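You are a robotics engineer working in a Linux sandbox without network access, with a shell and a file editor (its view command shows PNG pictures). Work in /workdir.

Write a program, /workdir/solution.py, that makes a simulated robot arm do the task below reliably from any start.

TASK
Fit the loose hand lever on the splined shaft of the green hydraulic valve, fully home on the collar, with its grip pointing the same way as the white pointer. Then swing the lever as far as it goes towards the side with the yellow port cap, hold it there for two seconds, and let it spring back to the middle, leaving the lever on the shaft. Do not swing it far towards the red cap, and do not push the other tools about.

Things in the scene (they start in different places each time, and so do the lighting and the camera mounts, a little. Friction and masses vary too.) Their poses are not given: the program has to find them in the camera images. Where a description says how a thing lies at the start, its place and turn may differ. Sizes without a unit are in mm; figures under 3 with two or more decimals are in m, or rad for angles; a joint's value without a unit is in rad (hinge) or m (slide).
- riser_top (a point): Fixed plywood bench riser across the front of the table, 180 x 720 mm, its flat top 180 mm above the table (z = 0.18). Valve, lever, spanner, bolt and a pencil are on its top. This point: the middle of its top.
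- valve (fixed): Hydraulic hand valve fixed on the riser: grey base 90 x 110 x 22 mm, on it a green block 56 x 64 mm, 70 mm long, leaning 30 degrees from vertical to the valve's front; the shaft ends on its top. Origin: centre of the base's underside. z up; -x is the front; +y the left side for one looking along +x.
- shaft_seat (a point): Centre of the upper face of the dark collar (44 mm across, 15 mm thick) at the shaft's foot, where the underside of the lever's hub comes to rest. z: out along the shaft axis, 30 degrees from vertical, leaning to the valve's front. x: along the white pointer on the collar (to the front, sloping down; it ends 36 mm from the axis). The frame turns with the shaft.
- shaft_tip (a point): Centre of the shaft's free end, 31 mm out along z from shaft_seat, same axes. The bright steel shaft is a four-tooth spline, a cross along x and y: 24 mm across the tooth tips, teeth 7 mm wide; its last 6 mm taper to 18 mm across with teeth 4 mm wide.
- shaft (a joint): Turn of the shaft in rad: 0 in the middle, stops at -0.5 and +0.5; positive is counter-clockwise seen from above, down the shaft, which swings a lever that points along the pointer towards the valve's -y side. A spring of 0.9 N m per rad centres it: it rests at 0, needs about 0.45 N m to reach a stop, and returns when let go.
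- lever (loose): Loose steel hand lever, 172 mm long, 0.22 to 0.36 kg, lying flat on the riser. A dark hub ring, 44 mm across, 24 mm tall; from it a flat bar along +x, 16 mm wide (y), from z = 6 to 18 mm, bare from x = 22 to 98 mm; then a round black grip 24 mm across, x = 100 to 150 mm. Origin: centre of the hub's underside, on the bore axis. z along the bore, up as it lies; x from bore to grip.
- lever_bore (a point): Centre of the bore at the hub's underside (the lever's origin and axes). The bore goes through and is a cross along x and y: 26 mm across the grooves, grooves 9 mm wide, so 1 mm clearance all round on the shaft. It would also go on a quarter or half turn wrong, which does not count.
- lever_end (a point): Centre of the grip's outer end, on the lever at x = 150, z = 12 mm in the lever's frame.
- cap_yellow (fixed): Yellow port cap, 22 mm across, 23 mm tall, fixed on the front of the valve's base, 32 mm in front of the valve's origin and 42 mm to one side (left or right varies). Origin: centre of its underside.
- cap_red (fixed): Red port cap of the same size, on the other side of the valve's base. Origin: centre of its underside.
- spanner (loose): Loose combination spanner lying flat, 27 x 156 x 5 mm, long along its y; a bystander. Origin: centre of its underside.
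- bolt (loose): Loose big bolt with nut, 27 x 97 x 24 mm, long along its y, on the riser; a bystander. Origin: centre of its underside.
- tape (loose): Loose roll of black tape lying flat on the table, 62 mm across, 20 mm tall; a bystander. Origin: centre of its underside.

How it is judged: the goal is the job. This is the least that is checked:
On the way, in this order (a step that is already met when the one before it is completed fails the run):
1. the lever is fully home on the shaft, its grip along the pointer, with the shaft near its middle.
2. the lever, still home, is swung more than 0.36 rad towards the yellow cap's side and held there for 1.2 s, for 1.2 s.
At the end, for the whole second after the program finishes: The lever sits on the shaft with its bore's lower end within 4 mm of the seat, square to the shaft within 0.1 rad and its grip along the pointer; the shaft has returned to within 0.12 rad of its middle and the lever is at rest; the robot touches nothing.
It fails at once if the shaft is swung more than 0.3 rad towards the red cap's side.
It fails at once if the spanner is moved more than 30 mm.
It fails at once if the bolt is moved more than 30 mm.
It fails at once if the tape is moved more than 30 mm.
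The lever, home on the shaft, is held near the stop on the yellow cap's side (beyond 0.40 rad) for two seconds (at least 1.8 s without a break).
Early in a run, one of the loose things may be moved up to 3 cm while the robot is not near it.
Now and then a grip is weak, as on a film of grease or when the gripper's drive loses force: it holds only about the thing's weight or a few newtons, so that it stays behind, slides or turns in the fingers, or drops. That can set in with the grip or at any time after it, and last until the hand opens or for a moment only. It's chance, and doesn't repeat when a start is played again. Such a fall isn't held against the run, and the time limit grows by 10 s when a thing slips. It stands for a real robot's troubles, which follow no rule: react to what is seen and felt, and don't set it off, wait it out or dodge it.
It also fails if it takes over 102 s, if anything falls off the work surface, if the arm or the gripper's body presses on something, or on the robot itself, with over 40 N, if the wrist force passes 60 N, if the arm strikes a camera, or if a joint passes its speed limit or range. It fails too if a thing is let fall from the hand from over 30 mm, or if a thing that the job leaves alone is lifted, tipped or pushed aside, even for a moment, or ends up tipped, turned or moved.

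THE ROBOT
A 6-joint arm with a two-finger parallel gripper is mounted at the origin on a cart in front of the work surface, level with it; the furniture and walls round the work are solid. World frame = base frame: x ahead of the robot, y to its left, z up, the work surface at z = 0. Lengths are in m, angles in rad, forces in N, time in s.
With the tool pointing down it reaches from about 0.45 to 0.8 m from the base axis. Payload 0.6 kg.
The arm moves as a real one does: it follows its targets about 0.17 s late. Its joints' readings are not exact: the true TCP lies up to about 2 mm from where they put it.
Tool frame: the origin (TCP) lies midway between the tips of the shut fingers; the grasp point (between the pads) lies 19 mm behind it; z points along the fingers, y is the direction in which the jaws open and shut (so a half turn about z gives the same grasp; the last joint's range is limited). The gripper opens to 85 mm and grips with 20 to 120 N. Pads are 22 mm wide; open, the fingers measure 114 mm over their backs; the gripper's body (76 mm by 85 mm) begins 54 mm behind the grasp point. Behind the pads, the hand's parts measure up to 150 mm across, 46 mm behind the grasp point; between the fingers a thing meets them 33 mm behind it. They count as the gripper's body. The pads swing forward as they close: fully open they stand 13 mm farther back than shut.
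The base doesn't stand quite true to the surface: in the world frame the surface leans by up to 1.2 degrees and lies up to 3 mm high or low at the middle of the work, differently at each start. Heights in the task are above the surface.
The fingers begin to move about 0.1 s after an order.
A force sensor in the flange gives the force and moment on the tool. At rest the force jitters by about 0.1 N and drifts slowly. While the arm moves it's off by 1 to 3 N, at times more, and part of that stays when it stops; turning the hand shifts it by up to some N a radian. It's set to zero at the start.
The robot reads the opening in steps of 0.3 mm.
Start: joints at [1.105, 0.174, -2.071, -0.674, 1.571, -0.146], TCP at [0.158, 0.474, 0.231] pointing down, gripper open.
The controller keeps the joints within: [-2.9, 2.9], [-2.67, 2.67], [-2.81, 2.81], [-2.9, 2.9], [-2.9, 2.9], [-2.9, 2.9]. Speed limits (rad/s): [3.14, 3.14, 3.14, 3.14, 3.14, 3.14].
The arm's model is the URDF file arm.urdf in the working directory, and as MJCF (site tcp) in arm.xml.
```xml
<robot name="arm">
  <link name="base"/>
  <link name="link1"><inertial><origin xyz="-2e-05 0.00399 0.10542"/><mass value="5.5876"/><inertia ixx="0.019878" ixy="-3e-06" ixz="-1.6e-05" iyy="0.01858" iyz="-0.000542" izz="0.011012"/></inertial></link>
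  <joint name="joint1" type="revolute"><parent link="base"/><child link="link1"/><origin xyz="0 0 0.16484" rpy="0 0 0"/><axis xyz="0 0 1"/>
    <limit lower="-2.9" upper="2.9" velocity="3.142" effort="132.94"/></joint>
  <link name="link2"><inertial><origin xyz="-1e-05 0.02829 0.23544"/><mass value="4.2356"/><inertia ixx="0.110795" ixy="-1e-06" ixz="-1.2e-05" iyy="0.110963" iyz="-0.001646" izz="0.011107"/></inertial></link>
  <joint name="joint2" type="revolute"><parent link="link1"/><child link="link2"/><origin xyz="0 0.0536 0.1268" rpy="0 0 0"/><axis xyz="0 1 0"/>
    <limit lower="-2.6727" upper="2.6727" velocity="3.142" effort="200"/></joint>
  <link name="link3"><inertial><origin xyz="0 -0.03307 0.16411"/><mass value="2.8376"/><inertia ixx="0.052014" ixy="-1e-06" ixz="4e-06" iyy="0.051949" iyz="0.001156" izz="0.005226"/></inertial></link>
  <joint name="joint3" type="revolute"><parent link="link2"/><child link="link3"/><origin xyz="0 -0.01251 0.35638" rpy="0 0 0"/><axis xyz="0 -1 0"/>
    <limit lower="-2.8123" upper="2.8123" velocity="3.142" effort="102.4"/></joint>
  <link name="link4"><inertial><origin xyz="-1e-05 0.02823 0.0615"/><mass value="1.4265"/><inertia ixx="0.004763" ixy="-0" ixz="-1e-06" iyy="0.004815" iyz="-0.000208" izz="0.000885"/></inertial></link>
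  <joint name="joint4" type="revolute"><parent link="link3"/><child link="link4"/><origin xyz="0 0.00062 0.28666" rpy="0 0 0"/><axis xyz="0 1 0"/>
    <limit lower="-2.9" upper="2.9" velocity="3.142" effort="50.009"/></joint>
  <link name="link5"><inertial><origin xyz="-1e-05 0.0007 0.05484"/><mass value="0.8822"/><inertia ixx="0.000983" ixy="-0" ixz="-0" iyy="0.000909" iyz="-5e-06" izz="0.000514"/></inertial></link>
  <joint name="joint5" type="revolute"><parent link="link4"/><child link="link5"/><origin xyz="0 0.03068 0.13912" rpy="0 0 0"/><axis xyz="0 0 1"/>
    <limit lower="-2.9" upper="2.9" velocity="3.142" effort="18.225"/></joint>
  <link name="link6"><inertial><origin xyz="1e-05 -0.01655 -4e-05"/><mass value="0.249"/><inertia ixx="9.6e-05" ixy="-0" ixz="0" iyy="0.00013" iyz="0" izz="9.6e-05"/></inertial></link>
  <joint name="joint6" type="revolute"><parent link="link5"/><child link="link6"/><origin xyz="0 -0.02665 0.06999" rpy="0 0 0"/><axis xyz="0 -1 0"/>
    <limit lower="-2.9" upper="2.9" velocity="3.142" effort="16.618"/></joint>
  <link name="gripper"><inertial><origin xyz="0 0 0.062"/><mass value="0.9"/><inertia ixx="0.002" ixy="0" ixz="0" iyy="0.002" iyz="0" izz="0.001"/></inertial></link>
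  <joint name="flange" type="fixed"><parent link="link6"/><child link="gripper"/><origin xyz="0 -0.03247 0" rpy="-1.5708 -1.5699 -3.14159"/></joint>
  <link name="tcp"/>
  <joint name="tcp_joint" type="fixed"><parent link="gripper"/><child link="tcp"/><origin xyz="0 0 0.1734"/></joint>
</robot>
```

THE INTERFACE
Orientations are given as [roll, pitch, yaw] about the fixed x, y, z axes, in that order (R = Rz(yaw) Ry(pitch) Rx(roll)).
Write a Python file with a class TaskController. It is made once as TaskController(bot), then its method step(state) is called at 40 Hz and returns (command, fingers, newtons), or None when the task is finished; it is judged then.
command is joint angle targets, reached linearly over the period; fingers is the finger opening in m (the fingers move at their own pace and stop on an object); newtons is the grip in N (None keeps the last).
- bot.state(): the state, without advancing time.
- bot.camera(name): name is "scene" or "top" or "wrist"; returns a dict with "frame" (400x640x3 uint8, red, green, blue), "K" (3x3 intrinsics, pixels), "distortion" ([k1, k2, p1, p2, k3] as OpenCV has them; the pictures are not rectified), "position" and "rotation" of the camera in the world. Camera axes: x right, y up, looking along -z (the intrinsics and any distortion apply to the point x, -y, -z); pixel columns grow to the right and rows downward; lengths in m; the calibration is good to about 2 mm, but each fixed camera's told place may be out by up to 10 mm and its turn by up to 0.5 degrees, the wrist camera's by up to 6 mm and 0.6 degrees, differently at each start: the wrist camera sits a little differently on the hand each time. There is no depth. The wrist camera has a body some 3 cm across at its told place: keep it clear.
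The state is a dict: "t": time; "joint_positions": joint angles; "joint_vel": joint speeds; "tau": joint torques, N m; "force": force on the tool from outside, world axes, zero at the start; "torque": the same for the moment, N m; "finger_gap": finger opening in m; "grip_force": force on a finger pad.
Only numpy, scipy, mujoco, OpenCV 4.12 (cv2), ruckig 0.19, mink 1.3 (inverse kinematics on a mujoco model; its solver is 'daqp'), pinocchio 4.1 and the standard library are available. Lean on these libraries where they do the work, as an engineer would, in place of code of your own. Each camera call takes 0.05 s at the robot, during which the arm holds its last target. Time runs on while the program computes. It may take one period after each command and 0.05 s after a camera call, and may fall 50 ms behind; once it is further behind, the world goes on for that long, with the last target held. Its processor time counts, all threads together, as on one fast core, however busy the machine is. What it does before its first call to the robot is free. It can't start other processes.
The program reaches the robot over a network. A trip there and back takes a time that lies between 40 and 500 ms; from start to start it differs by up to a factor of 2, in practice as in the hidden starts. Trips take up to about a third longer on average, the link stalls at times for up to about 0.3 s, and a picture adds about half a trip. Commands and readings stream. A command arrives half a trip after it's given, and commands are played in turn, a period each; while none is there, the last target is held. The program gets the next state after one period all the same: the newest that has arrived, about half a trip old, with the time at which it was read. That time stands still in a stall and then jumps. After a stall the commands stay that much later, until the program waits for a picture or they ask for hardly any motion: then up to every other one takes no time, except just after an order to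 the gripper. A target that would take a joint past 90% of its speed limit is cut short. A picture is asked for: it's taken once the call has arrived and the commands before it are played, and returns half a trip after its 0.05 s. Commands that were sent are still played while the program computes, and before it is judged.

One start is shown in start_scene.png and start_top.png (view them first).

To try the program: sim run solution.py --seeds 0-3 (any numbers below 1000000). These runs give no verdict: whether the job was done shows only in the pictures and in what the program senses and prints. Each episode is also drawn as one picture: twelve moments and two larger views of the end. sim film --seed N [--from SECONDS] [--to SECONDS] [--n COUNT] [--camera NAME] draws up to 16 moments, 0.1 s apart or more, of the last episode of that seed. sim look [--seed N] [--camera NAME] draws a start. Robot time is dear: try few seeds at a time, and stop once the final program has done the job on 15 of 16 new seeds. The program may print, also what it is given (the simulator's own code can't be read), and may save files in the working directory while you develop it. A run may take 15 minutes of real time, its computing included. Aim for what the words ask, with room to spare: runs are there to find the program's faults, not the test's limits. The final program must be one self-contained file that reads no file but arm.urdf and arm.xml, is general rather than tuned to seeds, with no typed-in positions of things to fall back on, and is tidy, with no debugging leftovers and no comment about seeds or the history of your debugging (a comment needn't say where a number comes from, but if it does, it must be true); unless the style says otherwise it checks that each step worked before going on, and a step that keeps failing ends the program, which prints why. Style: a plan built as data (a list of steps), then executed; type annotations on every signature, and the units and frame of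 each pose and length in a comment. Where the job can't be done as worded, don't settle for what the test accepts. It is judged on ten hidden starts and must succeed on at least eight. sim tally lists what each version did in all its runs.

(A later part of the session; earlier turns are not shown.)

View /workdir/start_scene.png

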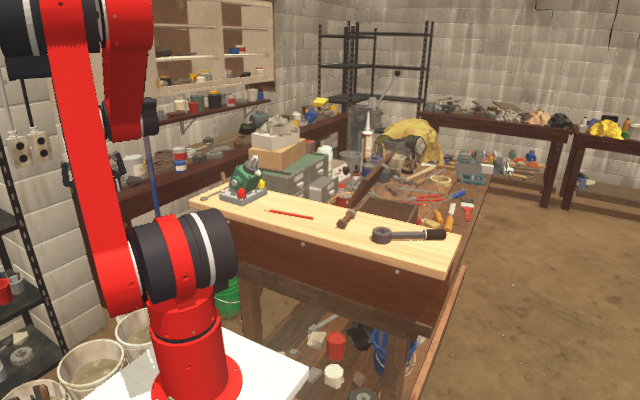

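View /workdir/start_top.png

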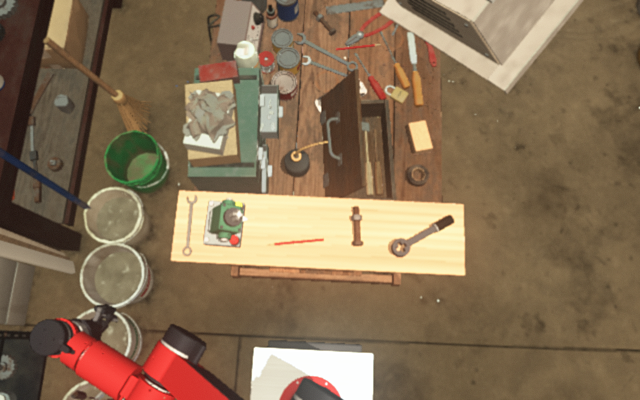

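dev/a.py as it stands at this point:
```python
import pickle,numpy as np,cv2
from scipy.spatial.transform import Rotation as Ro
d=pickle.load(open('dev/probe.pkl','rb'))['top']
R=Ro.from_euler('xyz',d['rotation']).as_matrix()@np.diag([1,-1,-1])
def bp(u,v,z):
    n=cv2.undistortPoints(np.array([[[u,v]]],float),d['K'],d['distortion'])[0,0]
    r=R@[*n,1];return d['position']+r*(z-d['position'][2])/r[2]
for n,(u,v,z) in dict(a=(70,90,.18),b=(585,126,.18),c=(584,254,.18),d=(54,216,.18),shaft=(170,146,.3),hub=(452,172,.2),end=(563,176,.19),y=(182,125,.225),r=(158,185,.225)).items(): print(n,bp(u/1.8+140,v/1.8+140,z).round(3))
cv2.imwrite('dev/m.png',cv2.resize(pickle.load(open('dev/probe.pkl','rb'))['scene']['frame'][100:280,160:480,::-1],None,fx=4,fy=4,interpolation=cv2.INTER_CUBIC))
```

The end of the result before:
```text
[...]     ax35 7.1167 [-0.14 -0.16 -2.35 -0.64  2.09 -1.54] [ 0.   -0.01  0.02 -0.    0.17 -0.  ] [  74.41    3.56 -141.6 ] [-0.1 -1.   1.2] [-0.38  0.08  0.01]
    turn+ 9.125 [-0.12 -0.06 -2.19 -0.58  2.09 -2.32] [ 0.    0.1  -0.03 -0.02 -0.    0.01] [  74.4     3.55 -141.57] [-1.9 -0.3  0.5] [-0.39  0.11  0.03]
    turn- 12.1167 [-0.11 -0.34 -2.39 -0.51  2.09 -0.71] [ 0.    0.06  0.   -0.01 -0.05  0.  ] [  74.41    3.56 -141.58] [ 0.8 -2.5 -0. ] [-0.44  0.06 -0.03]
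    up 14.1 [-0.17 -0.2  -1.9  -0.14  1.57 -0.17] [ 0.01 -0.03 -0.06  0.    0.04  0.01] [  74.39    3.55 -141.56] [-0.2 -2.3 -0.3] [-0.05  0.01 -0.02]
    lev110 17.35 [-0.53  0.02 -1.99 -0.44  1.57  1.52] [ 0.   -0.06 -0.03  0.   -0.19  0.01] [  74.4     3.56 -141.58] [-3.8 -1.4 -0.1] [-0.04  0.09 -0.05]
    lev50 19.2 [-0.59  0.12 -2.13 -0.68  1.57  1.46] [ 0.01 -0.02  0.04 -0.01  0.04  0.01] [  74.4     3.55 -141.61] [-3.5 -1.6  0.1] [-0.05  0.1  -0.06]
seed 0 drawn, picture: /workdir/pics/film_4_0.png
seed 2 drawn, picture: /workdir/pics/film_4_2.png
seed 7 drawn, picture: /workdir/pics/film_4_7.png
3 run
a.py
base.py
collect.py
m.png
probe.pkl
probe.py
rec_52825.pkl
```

```bash
cd /workdir; python3 -c "
import pickle,cv2,numpy as np
r=pickle.load(open('dev/rec_52825.pkl','rb'));print([x[0] for x in r],r[2][1:3])
ims=[x[1]['frame'][...,::-1] for x in r if x[0]!='est']
cv2.imwrite('dev/m.png',np.vstack([np.hstack(ims[i:i+3]) for i in (0,3,6)]))"
```

View /workdir/dev/m.png

View /workdir/pics/film_4_2.png

```text
['top', 'over', 'est', 'ax70', 'ax35', 'turn+', 'turn-', 'up', 'lev110', 'lev50'] (array([[ 0.23164827, -0.97279961,  0.        ,  0.43549924],
       [ 0.97279961,  0.23164827,  0.        ,  0.2039032 ],
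       [ 0.        ,  0.        ,  1.        ,  0.18      ],
       [ 0.        ,  0.        ,  0.        ,  1.        ]]), array([[ 0.00893124, -0.99996012,  0.        ,  0.4868382 ],
       [ 0.99996012,  0.00893124,  0.        , -0.18369816],
       [ 0.        ,  0.        ,  1.        ,  0.18      ],
       [ 0.        ,  0.        ,  0.        ,  1.        ]]))
```

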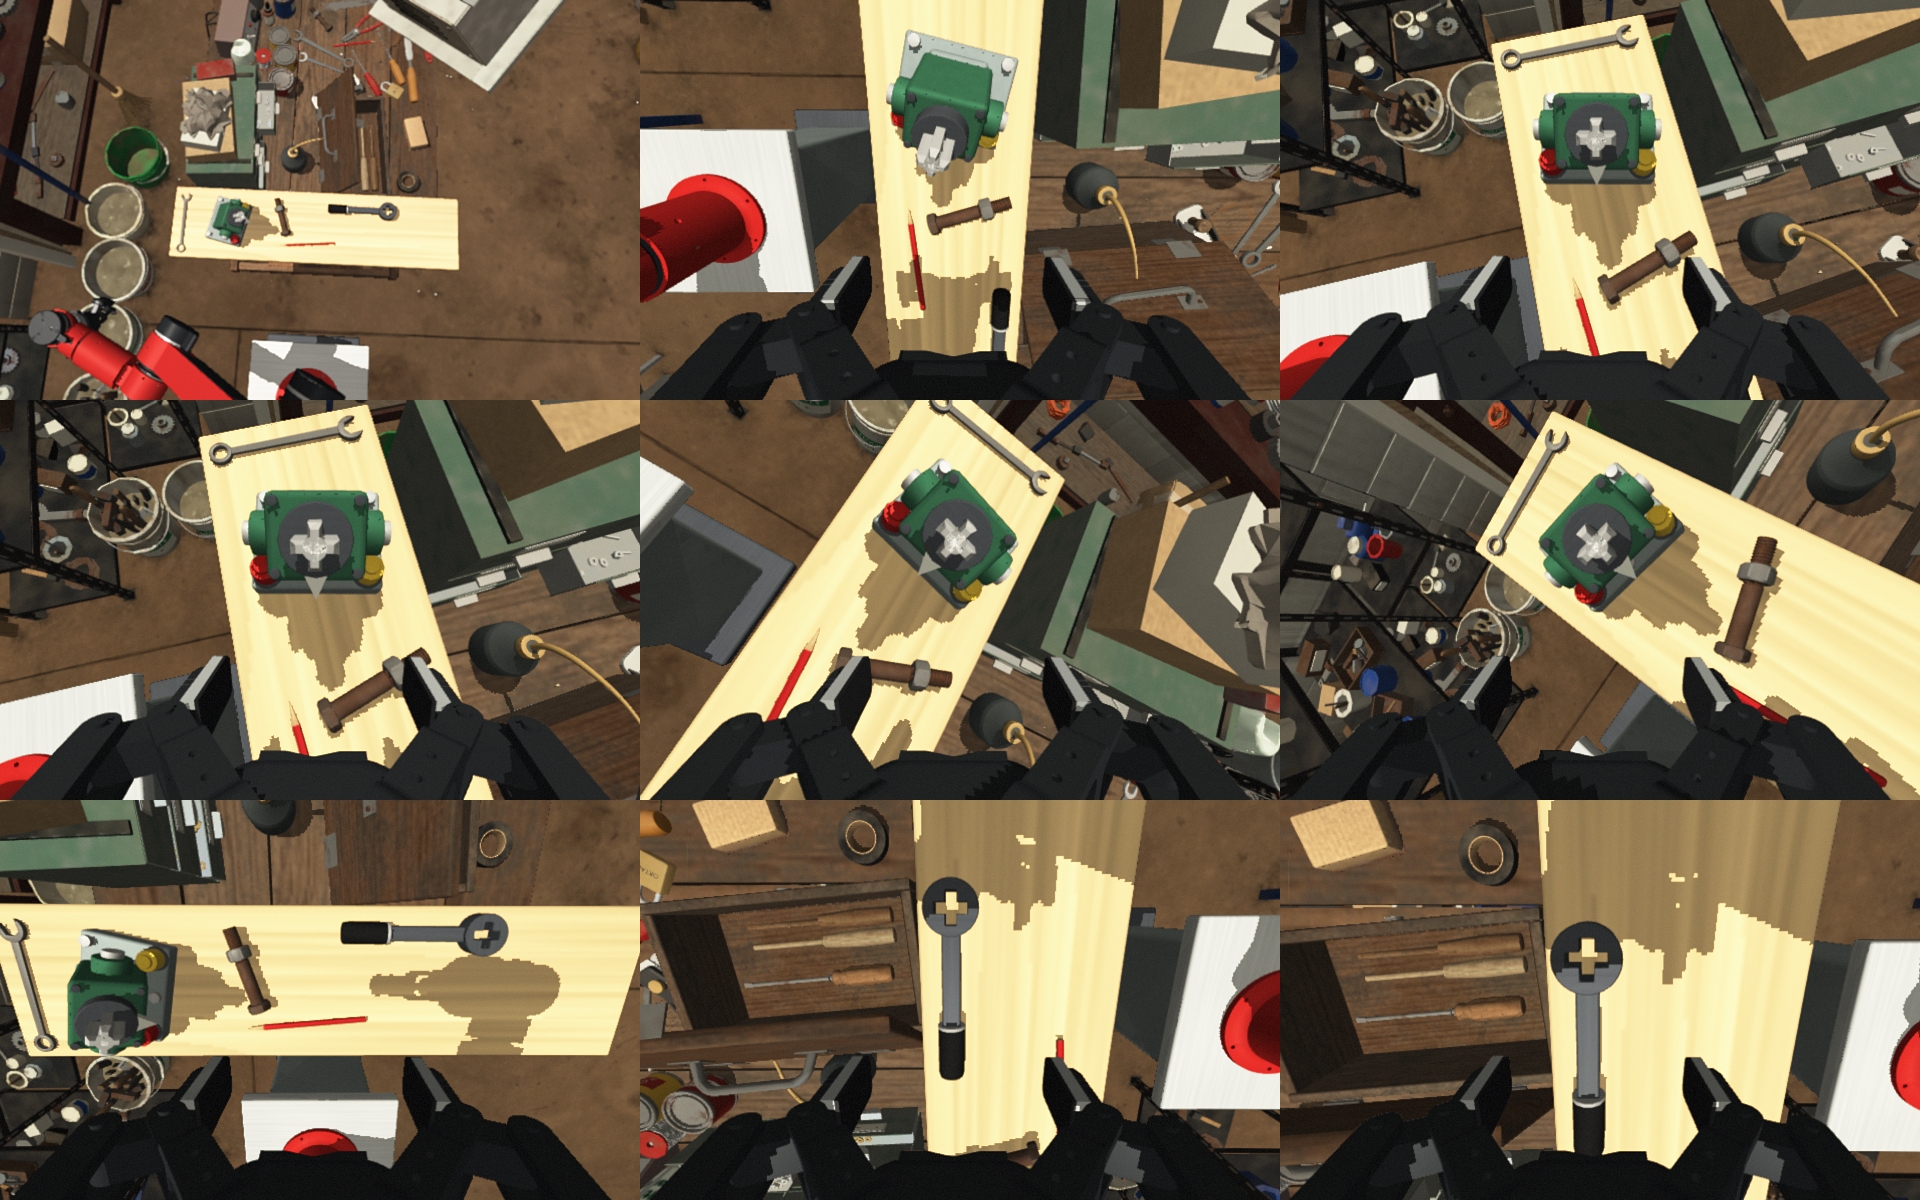

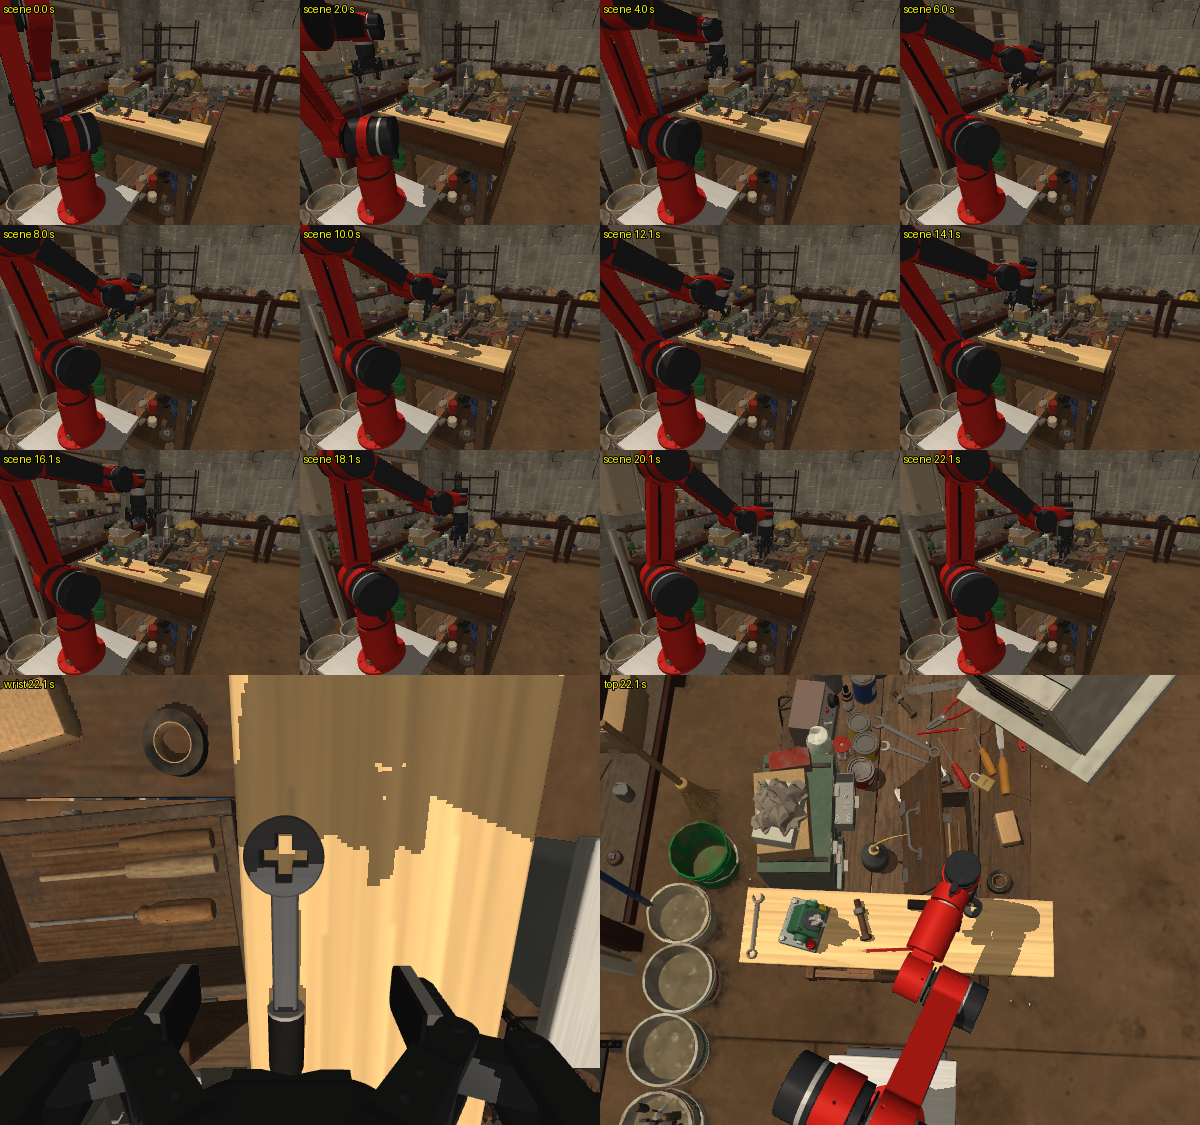

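```bash
cd /workdir; cp dev/rec_52825.pkl dev/rec2.pkl; python3 -c "
import pickle,cv2,numpy as np
r={x[0]:x[1]['frame'][...,::-1] for x in pickle.load(open('dev/rec2.pkl','rb')) if x[0]!='est'}
def c(n,u,v,h=80): return cv2.resize(r[n][v-h:v+h,u-h:u+h],(640,640),interpolation=cv2.INTER_CUBIC)
ims=[c('over',310,105),c('ax35',316,140),c('turn+',315,135),c('up',120,190),c('lev50',308,170,55),c('ax35',316,150,50)]
cv2.imwrite('dev/m.png',np.vstack([np.hstack(ims[i:i+3]) for i in (0,3)]))"
```

View /workdir/dev/m.png

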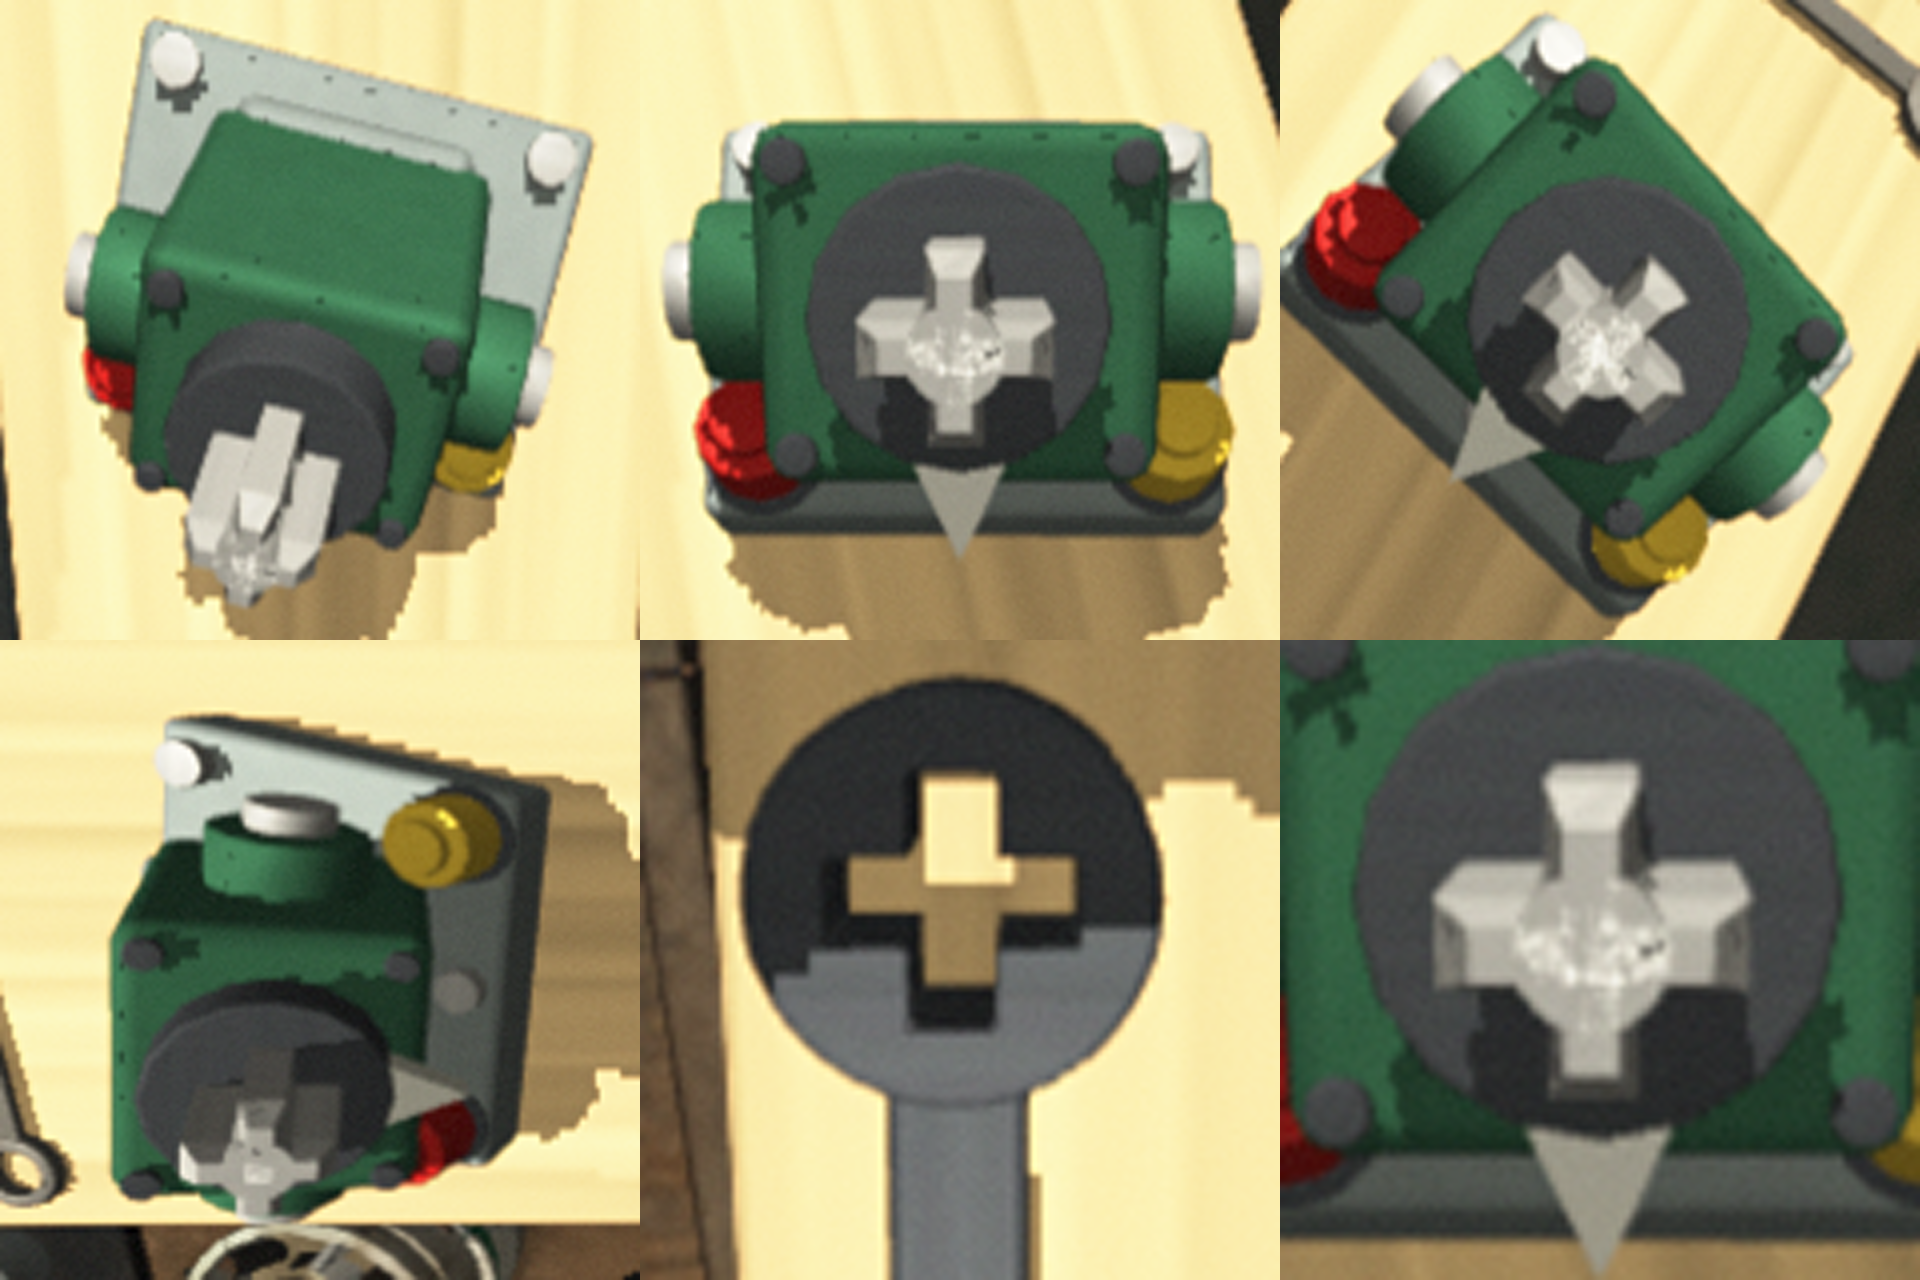

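```bash
cd /workdir; cat > dev/p1.py <<'E'
"""Fit the hand lever on the valve's splined shaft, swing it to the yellow side and let it return.

Units are m, rad, s and N. A pose is a 4x4 matrix; it is in the world frame unless a comment says
otherwise. The valve, seat, lever and tool frames are those of the task, the seat frame being taken
with the shaft in its middle. Camera frames follow OpenCV: x right, y down, z ahead.
"""
from __future__ import annotations

from collections import Counter, deque
from collections.abc import Callable, Generator, Iterator, Sequence
from dataclasses import dataclass, replace
from typing import Any

import cv2
import mink
import mujoco
import numpy as np
import ruckig
from numpy.linalg import inv, norm
from numpy.typing import ArrayLike
from scipy.ndimage import gaussian_filter1d, map_coordinates
from scipy.optimize import least_squares
from scipy.spatial.transform import Rotation

cv2.setNumThreads(1)

Array = np.ndarray
Command = tuple[Array, float, float]  # joint targets (rad), finger opening (m), grip (N)
Action = Generator[Command, None, Any]  # yields one command per period


class StepFailed(Exception):
    """A step's check found that it did not work."""


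# ---------------------------------------------------------------- geometry

def pose(shift: ArrayLike = (0, 0, 0), turn: ArrayLike = (0, 0, 0)) -> Array:
    """Pose from a position (m) and a rotation vector (rad), both in the parent frame."""
    result = np.eye(4)
    result[:3, :3] = cv2.Rodrigues(np.array(turn, float))[0]
    result[:3, 3] = shift
    return result


def transform(frame: Array, points: ArrayLike) -> Array:
    """Points (m) given in `frame`, expressed in its parent."""
    return np.asarray(points) @ frame[:3, :3].T + frame[:3, 3]


def turn_of(frame: Array) -> Array:
    """Rotation vector (rad) of a pose in its parent."""
    return Rotation.from_matrix(frame[:3, :3]).as_rotvec()


def heading(frame: Array) -> float:
    """Angle (rad) of a pose's x axis about its parent's z axis."""
    return float(np.arctan2(frame[1, 0], frame[0, 0]))


def tilt(frame: Array) -> float:
    """Angle (rad) between a pose's z axis and its parent's."""
    return float(np.arccos(np.clip(frame[2, 2], -1, 1)))


def wrap(angle: float) -> float:
    """The same angle (rad) between -pi and pi."""
    return (angle + np.pi) % (2 * np.pi) - np.pi


RISER_Z = 0.18  # m, world: nominal height of the riser's top
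SHAFT_LENGTH = 0.031  # m, seat frame z
CAP = np.array([-0.032, 0.042, 0.040])  # m, valve frame: upper part of the left cap
# Seat pose in the valve frame (m, rad); its position was measured in wrist pictures.
SEAT_IN_VALVE = pose((-0.025, 0, 0.095), (0, 0, np.pi)) @ pose(turn=(0, np.pi / 6, 0))


# ---------------------------------------------------------------- vision

@dataclass(frozen=True)
class View:
    """A picture with its camera's calibration."""
    image: Array  # red, green, blue as floats, 0 to 255
    intrinsics: Array  # pixels
    distortion: Array
    camera: Array  # camera pose, world

    def project(self, points: Array) -> Array:
        """Pixels of points (m, world)."""
        local = transform(inv(self.camera), points.reshape(-1, 3))
        flat = local[:, :2] / local[:, 2:]
        square = np.sum(flat ** 2, axis=1, keepdims=True)
        k1, k2, _, _, k3 = self.distortion
        flat = flat * (1 + square * (k1 + square * (k2 + square * k3)))
        return flat @ self.intrinsics[:2, :2].T + self.intrinsics[:2, 2]

    def on_level(self, pixels: ArrayLike, height: float) -> Array:
        """Points (m, world) where the pixels' rays reach world z = `height` (m)."""
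        pixels = np.array(pixels, float).reshape(-1, 1, 2)
        flat = cv2.undistortPoints(pixels, self.intrinsics, self.distortion)[:, 0]
        rays = np.c_[flat, np.ones(len(flat))] @ self.camera[:3, :3].T
        return self.camera[:3, 3] + rays * (height - self.camera[2, 3]) / rays[:, 2:]

    def plan(self, middle: Array, reach: ArrayLike, cell: float) -> tuple[Array, Array]:
        """Points (m, world) and colours of a level grid out to `reach` (m, x and y) round `middle`."""
        x, y = np.meshgrid(*[np.arange(-r, r, cell) for r in reach], indexing="ij")
        points = middle + np.dstack([x, y, np.zeros_like(x)])
        pixels = self.project(points).reshape(*x.shape, 2).astype(np.float32)
        return points, cv2.remap(self.image, pixels, None, cv2.INTER_LINEAR)

    def remounted(self, offset: Array) -> View:
        """The same picture with the camera moved by `offset` (pose, camera frame)."""
        return replace(self, camera=self.camera @ offset)


# Mixes of red, green and blue that rise when leaving a thing across its outline.
ONTO_WOOD = (1.0, 0.0, -0.75)
ONTO_GREEN = (-1.0, 1.5, -0.5)
OFF_GREEN = (1.0, -1.0, 0.0)
OFF_BRIGHT = (-0.2, -0.2, -0.2)


def wall(start: ArrayLike, end: ArrayLike, z: Sequence[float], mix: Sequence[float], count: int) -> Array:
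    """Outline samples of an upright flat wall whose outside is on the right; mm, thing's frame.

    Each row holds x, y, lower z, upper z (m), the outward normal's x and y, and the colour mix.
    """
    along = np.subtract(end, start) / norm(np.subtract(end, start))
    return np.array([[*np.r_[point, z] / 1000, along[1], -along[0], *mix]
                     for point in np.linspace(start, end, count)])


def round_wall(radius: float, z: Sequence[float], mix: Sequence[float], count: int) -> Array:
    """Outline samples of a cylinder about z, leaving out its +x side; mm, thing's frame."""
    normals = [np.array([np.cos(a), np.sin(a)]) for a in np.linspace(0.5, 2 * np.pi - 0.5, count)]
    return np.array([[*np.r_[radius * normal, z] / 1000, *normal, *mix] for normal in normals])


def cross_walls(span: float, width: float, z: Sequence[float], mix: Sequence[float], hollow: bool) -> Array:
    """Outline samples of a cross-shaped prism or hole about z; mm, thing's frame."""
    tip, side = span / 2, width / 2
    arm = np.array([[(tip - 4.5, -side), (tip - 1.5, -side)], [(tip, 1.5 - side), (tip, side - 1.5)],
                    [(tip - 1.5, side), (tip - 4.5, side)]])
    lines = np.vstack([arm @ pose(turn=(0, 0, k * np.pi / 2))[:2, :2] for k in range(4)])
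    return np.vstack([wall(*(line[::-1] if hollow else line), z, mix, 4) for line in lines])


VALVE_OUTLINE = np.vstack([  # seat frame: collar, spline, and the block's back and front
    round_wall(22, (-15, 0), ONTO_GREEN, 70),
    cross_walls(24, 7, (0, 25), OFF_BRIGHT, hollow=False),
    wall((-28, 20), (-28, -20), (-70, -17), OFF_GREEN, 20),
    wall((28, -20), (28, -11), (-70, -17), OFF_GREEN, 6),
    wall((28, 11), (28, 20), (-70, -17), OFF_GREEN, 6)])
HUB_OUTLINE = np.vstack([  # lever frame: what the wrist camera sees of the lever in the hand
    round_wall(22, (0, 24), ONTO_WOOD, 70),
    cross_walls(26, 9, (0, 24), ONTO_WOOD, hollow=True),
    wall((27, -8), (42, -8), (8, 16), ONTO_WOOD, 8),
    wall((42, 8), (27, 8), (8, 16), ONTO_WOOD, 8)])
LEVER_OUTLINE = np.vstack([  # lever frame: the whole lever
    HUB_OUTLINE,
    wall((45, -8), (92, -8), (8, 16), ONTO_WOOD, 16),
    wall((92, 8), (45, 8), (8, 16), ONTO_WOOD, 16),
    wall((105, -12), (143, -12), (12, 12), ONTO_WOOD, 12),
    wall((143, 12), (105, 12), (12, 12), ONTO_WOOD, 12)])


def silhouette(outline: Array, thing: Array, view: View) -> Array:
    """Points (m, thing's frame) that bound the thing in a view: a wall's foot if it is seen, else its top."""
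    eye = (inv(thing) @ view.camera)[:2, 3]
    seen = np.sum((eye - outline[:, :2]) * outline[:, 4:6], axis=1) > 0
    return np.c_[outline[:, :2], np.where(seen, outline[:, 2], outline[:, 3])]


def find_edges(outline: Array, thing: Array, view: View, reach: float) -> tuple[Array, Array, Array]:
    """Outline points (m, thing's frame) with the edge pixels within `reach` pixels, and their normals."""
    points = silhouette(outline, thing, view)
    pixels = view.project(transform(thing, points))
    outward = np.c_[outline[:, 4:6], np.zeros(len(outline))]
    tangents = view.project(transform(thing, points + 1e-4 * np.cross((0, 0, 1), outward))) - pixels
    normals = np.c_[-tangents[:, 1], tangents[:, 0]] / norm(tangents, axis=1, keepdims=True)
    pitch = 0.2  # pixels
    offsets = np.arange(-reach - 2, reach + 2, pitch)
    probes = pixels[:, None] + offsets[:, None] * normals[:, None]
    profile = sum(outline[:, 6 + c, None] * map_coordinates(
        view.image[..., c], [probes[..., 1], probes[..., 0]], order=1, cval=np.nan) for c in range(3))
    slope = np.nan_to_num(gaussian_filter1d(profile, 0.7 / pitch, order=1, mode="nearest")) / pitch
    best = np.argmax(np.where(abs(offsets) <= reach, slope, 0), axis=1)
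    rows = np.arange(len(best))
    found = (slope[rows, best] > 5) & (abs(offsets[best]) < reach - pitch)
    return points[found], probes[rows, best][found], normals[found]


@dataclass(frozen=True)
class Fit:
    """Result of fitting an outline to pictures."""
    thing: Array  # pose, world
    mount: Array  # pose of the true camera in the frame of the views' camera
    match: float  # share of the outline that lies on an edge, in the worst view


def fit_outline(outline: Array, guess: Array, spread: ArrayLike, views: Sequence[View],
                reaches: Sequence[float] = (8, 4, 2.5), calibrate: bool = False) -> Fit:
    """Refine a pose (world) on the edges in the views, and the camera's mount if `calibrate`.

    `spread` is the guess's uncertainty in its own frame: three shifts (m) and three turns (rad).
    """
    # Unknowns: the thing's offset, how far bright areas bleed over edges (pixels), the mount's offset.
    scale = np.r_[spread, 0.3, [0.003] * 3 + [0.005] * 3 if calibrate else []]

    def unpack(unknowns: Array) -> tuple[Array, float, Array]:
        x = unknowns * scale
        return guess @ pose(x[:3], x[3:6]), x[6], pose(x[7:10], x[10:]) if calibrate else np.eye(4)

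    def misses(unknowns: Array) -> list[Array]:
        thing, bleed, mount = unpack(unknowns)
        return [np.sum((view.remounted(mount).project(transform(thing, points)) - pixels) * normals, axis=1) + bleed
                for view, (points, pixels, normals) in zip(views, edges)]

    def residuals(unknowns: Array) -> Array:
        miss, knee = np.concatenate(misses(unknowns)), reach / 5
        return np.r_[np.sign(miss) * knee * np.sqrt(np.log1p((miss / knee) ** 2)), unknowns]

    solution = np.zeros(len(scale))
    for reach in reaches:
        thing, _, mount = unpack(solution)
        edges = [find_edges(outline, thing, view.remounted(mount), reach) for view in views]
        solution = least_squares(residuals, solution, ftol=1e-4, max_nfev=15).x
    thing, _, mount = unpack(solution)
    return Fit(thing, mount, min(np.sum(abs(miss) < 1) for miss in misses(solution)) / len(outline))


def largest_patch(mask: Array, name: str) -> Array:
    """Mask of the largest connected patch."""
    count, labels, stats, _ = cv2.connectedComponentsWithStats(mask.astype(np.uint8))
    if count < 2:
        raise StepFailed(f"the {name} is not in the picture")
    return labels == 1 + np.argmax(stats[1:, cv2.CC_STAT_AREA])


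def find_riser(view: View) -> Array:
    """Middle (m, world) of the riser's top, the largest patch of pale wood."""
    hsv = cv2.cvtColor(view.image.astype(np.uint8), cv2.COLOR_RGB2HSV)
    wood = cv2.inRange(hsv, (12, 30, int(0.8 * np.percentile(hsv[..., 2], 97))), (50, 160, 255))
    patch = largest_patch(cv2.morphologyEx(wood, cv2.MORPH_OPEN, np.ones((3, 3))), "riser")
    points = view.on_level(cv2.convexHull(cv2.findNonZero(patch.astype(np.uint8))), RISER_Z)
    middle, size, _ = cv2.minAreaRect(points[:, :2].astype(np.float32))
    if abs(max(size) - 0.72) > 0.1:
        raise StepFailed("no patch of wood has the riser's length")
    return np.r_[middle, RISER_Z]


def find_valve(view: View, around: Array, reach: ArrayLike) -> tuple[Array, float]:
    """Rough seat pose (world) and the sign of the shaft's turn towards the yellow cap.

    The search covers `reach` (m, world x and y) round the point `around` (m, world).
    """
    points, colours = view.plan(np.r_[around[:2], RISER_Z + CAP[2]], reach, 0.002)
    red, green, blue = cv2.split(colours)
    block = largest_patch((green > 1.25 * red + 5) & (green > 1.15 * blue), "green block")
    close = norm(points - points[block].mean(axis=0), axis=2) < 0.075
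    caps = []
    for tint in (np.minimum(red, green) - blue, red - np.maximum(green, blue)):
        purity = cv2.GaussianBlur(tint / (np.maximum(red, green) + 20), (0, 0), 1.5) * close
        caps.append(points[largest_patch(purity > 0.85 * purity.max(), "port cap")].mean(axis=0))
    across, between = caps[0] - caps[1], (caps[0] + caps[1]) / 2
    if abs(norm(across) - 2 * CAP[1]) > 0.025:
        raise StepFailed("the port caps were not found beside the green block")
    back = np.cross(across, (0, 0, 1)) / norm(across)
    yellow_left = np.sign(back @ (points[block].mean(axis=0) - between))
    back *= yellow_left
    valve = pose(between, (0, 0, np.arctan2(back[1], back[0]))) @ pose((-CAP[0], 0, -CAP[2]))
    return valve @ SEAT_IN_VALVE, -float(yellow_left)


def centre_on_collar(view: View, seat: Array) -> Array:
    """The seat pose (world) slid across its axis to where a grey disc lies in a green ring."""
    steps, angles = np.arange(-0.02, 0.0201, 0.001), np.linspace(0.5, 2 * np.pi - 0.5, 24)
    shifts = np.array([(x, y, 0) for x in steps for y in steps])  # m, seat frame
    ring = np.c_[np.cos(angles), np.sin(angles), np.zeros(len(angles))]
    green = np.clip((view.image[..., 1] - view.image[..., 0]) / (view.image[..., 1] + 10), 0, 0.3)
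    score = np.zeros(len(shifts))
    for radius, weight in ((0.017, -1), (0.020, -1), (0.023, 1), (0.025, 1)):
        pixels = view.project(transform(seat, shifts[:, None] + radius * ring))
        score += weight * map_coordinates(green, pixels.T[::-1], order=1).reshape(len(shifts), -1).sum(axis=1)
    return seat @ pose(shifts[np.argmax(score)])


def find_lever(view: View, around: Array, reach: ArrayLike) -> Array:
    """Rough pose (world) of the lever lying flat within `reach` (m, world x and y) of `around` (m, world)."""
    cell, middle = 0.003, 0.064  # m: grid pitch; lever frame x of the middle of its length
    points, colours = view.plan(np.r_[around[:2], RISER_Z + 0.015], np.add(reach, 0.1), cell)
    woodiness = colours @ np.float32(ONTO_WOOD)
    steel = np.clip((85 - woodiness) / 40, 0, 1)
    u, v = np.mgrid[-32:33, -32:33] * cell
    best, lever = 0.0, np.eye(4)
    for yaw in np.linspace(-np.pi, np.pi, 120, endpoint=False):
        x, y = middle + u * np.cos(yaw) + v * np.sin(yaw), abs(v * np.cos(yaw) - u * np.sin(yaw))
        outside = np.min([abs(np.hypot(x, y) - 0.0155) - 0.0065,  # m to the hub ring, bar and grip
                          np.maximum(abs(x - 0.06) - 0.04, y - 0.008),
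                          np.maximum(abs(x - 0.125) - 0.025, y - 0.012)], axis=0)
        body = np.clip(0.5 - outside / cell, 0, 1)
        margin = (1 - body) * (outside < 0.009)
        template = (body / body.sum() - margin / margin.sum()).astype(np.float32)
        _, score, _, (column, row) = cv2.minMaxLoc(cv2.matchTemplate(steel, template, cv2.TM_CCORR))
        if score > best:
            best, lever = score, pose(points[row + 32, column + 32], (0, 0, yaw)) @ pose((-middle, 0, -0.015))
    log('lever score', best)
    if best < 0.4:
        raise StepFailed("the lever is not to be seen lying on the riser")
    return lever
E
cat > dev/t1.py <<'E'
import sys,pickle,time;sys.path.insert(0,'dev')
import p1;from p1 import *
p1.log=print
np.set_printoptions(precision=2,suppress=True,linewidth=150)
def mk(d):
    T=pose(d['position'],Rotation.from_euler('xyz',d['rotation']).as_rotvec())@pose(turn=(np.pi,0,0))
    return View(d['frame'].astype(np.float32),d['K'],d['distortion'],T)
def sh(T): return np.r_[T[:3,3]*1e3,Rotation.from_matrix(T[:3,:3]).as_euler('xyz',True)]
def draw(v,o,T,h=70):
    px=v.project(transform(T,silhouette(o,T,v)));c=(px.max(0)+px.min(0))/2;k=320/h
    im=cv2.warpAffine(v.image[...,::-1].astype(np.uint8),np.array([[k,0,320-k*c[0]],[0,k,320-k*c[1]]]),(640,640),flags=cv2.INTER_CUBIC)
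    for p in (px-c)*k+320: cv2.circle(im,tuple(np.round(p).astype(int)),2,(255,0,255),-1)
    return im
if __name__=='__main__':
    V={x[0]:mk(x[1]) for x in pickle.load(open('dev/rec2.pkl','rb')) if x[0]!='est'}
    r=find_riser(V['top']);S,sg=find_valve(V['top'],r,(.11,.38));print(r,sh(S),sg)
    t=time.time();L=find_lever(V['top'],r,(.09,.36));print(sh(L),time.time()-t)
    S,sg=find_valve(V['ax70'],S[:3,3],(.11,.13));print(sh(S),sg);S=centre_on_collar(V['ax70'],S);print(sh(S))
    sp=[.01]*3+[.012,.012,.1]
    for n in ['ax70','ax35','turn+','turn-']:
        f=fit_outline(VALVE_OUTLINE,centre_on_collar(V[n],S),sp,[V[n]]);print(n,sh(f.thing),f.match)
    ns=['ax70','ax35','turn+','turn-','up']
    for k in (4,5):
        t=time.time();f=fit_outline(VALVE_OUTLINE,S,sp,[V[n] for n in ns[:k]],(12,8,4,2.5),True);print(sh(f.thing),sh(f.mount),f.match,time.time()-t)
    V={n:v.remounted(f.mount) for n,v in V.items()}
    ims=[draw(V[n],VALVE_OUTLINE,f.thing) for n in ['ax35','turn+','up']]
    B=np.vstack([wall((45,-45),(45,45),(0,21),ONTO_WOOD,20),wall((-45,45),(-45,-45),(0,21),ONTO_WOOD,20),wall((-38,-55),(38,-55),(0,21),ONTO_WOOD,20),wall((38,55),(-38,55),(0,21),ONTO_WOOD,20)])
    g=f.thing@inv(SEAT_IN_VALVE);g[2,3]=.18
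    b=fit_outline(B,g,sp,[V[n] for n in ['over','up','ax35']],(15,10,5,3));print('base',sh(b.thing),sh(inv(b.thing)@f.thing));ims.append(draw(V['up'],B,b.thing,90))
    for n in ['up','lev110','lev50']:
        L=find_lever(V[n],transform(L,(.06,0,0)),(.06,.06));g=fit_outline(LEVER_OUTLINE,L,[.005]*3+[.012,.012,.05],[V[n]]);print(sh(L),sh(g.thing),g.match)
        if n!='up':ims.append(draw(V[n],LEVER_OUTLINE,g.thing,130))
    cv2.imwrite('dev/m.png',np.vstack([np.hstack(ims[i:i+3]) for i in (0,3)]))
E
python3 dev/t1.py
```

View /workdir/dev/m.png

```text
[0.44 0.   0.18] [ 440.99  188.99  275.      0.     30.   -102.82] 1.0
lever score 0.8245878219604492
[ 487.06 -183.39  180.      0.      0.     90.  ] 0.10668492317199707
[ 430.56  182.04  275.      0.     30.   -103.15] 1.0
[ 429.18  176.14  271.5     0.     30.   -103.15]
ax70 [ 428.6   173.77  277.79   -0.32   30.78 -103.48] 0.86
ax35 [ 428.68  173.95  277.     -0.59   30.85 -103.58] 0.8466666666666667
turn+ [ 431.39  175.62  278.46    0.4    30.52 -103.53] 0.9133333333333333
turn- [ 425.26  174.78  276.74   -0.57   30.04 -103.45] 0.9
[ 427.54  177.75  279.11   -0.47   30.7  -103.42] [-1.98 -4.21 -0.7  -0.1  -0.    0.01] 0.8533333333333334 0.13549304008483887
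[ 427.52  177.7   279.29   -0.6    30.51 -103.9 ] [-1.24 -4.19 -0.47 -0.08 -0.3   0.37] 0.74 0.1622779369354248
base [436.21 214.77 179.53   0.43  -0.58  76.08] [ -37.07    0.27  100.14   -0.11   29.93 -179.74]
lever score 0.7599577903747559
[ 488.71 -170.3   180.      0.      0.     87.  ] [ 491.14 -173.14  170.85    0.01    0.16   88.77] 0.8315789473684211
lever score 0.8014174699783325
[ 493.85 -172.39  180.      0.      0.     90.  ] [ 493.73 -171.75  172.14    0.01   -0.72   89.  ] 1.0
lever score 0.6824357509613037
[ 495.85 -174.39  180.      0.      0.     90.  ] [ 494.38 -171.62  172.22    0.02   -0.9    88.95] 0.968421052631579
```

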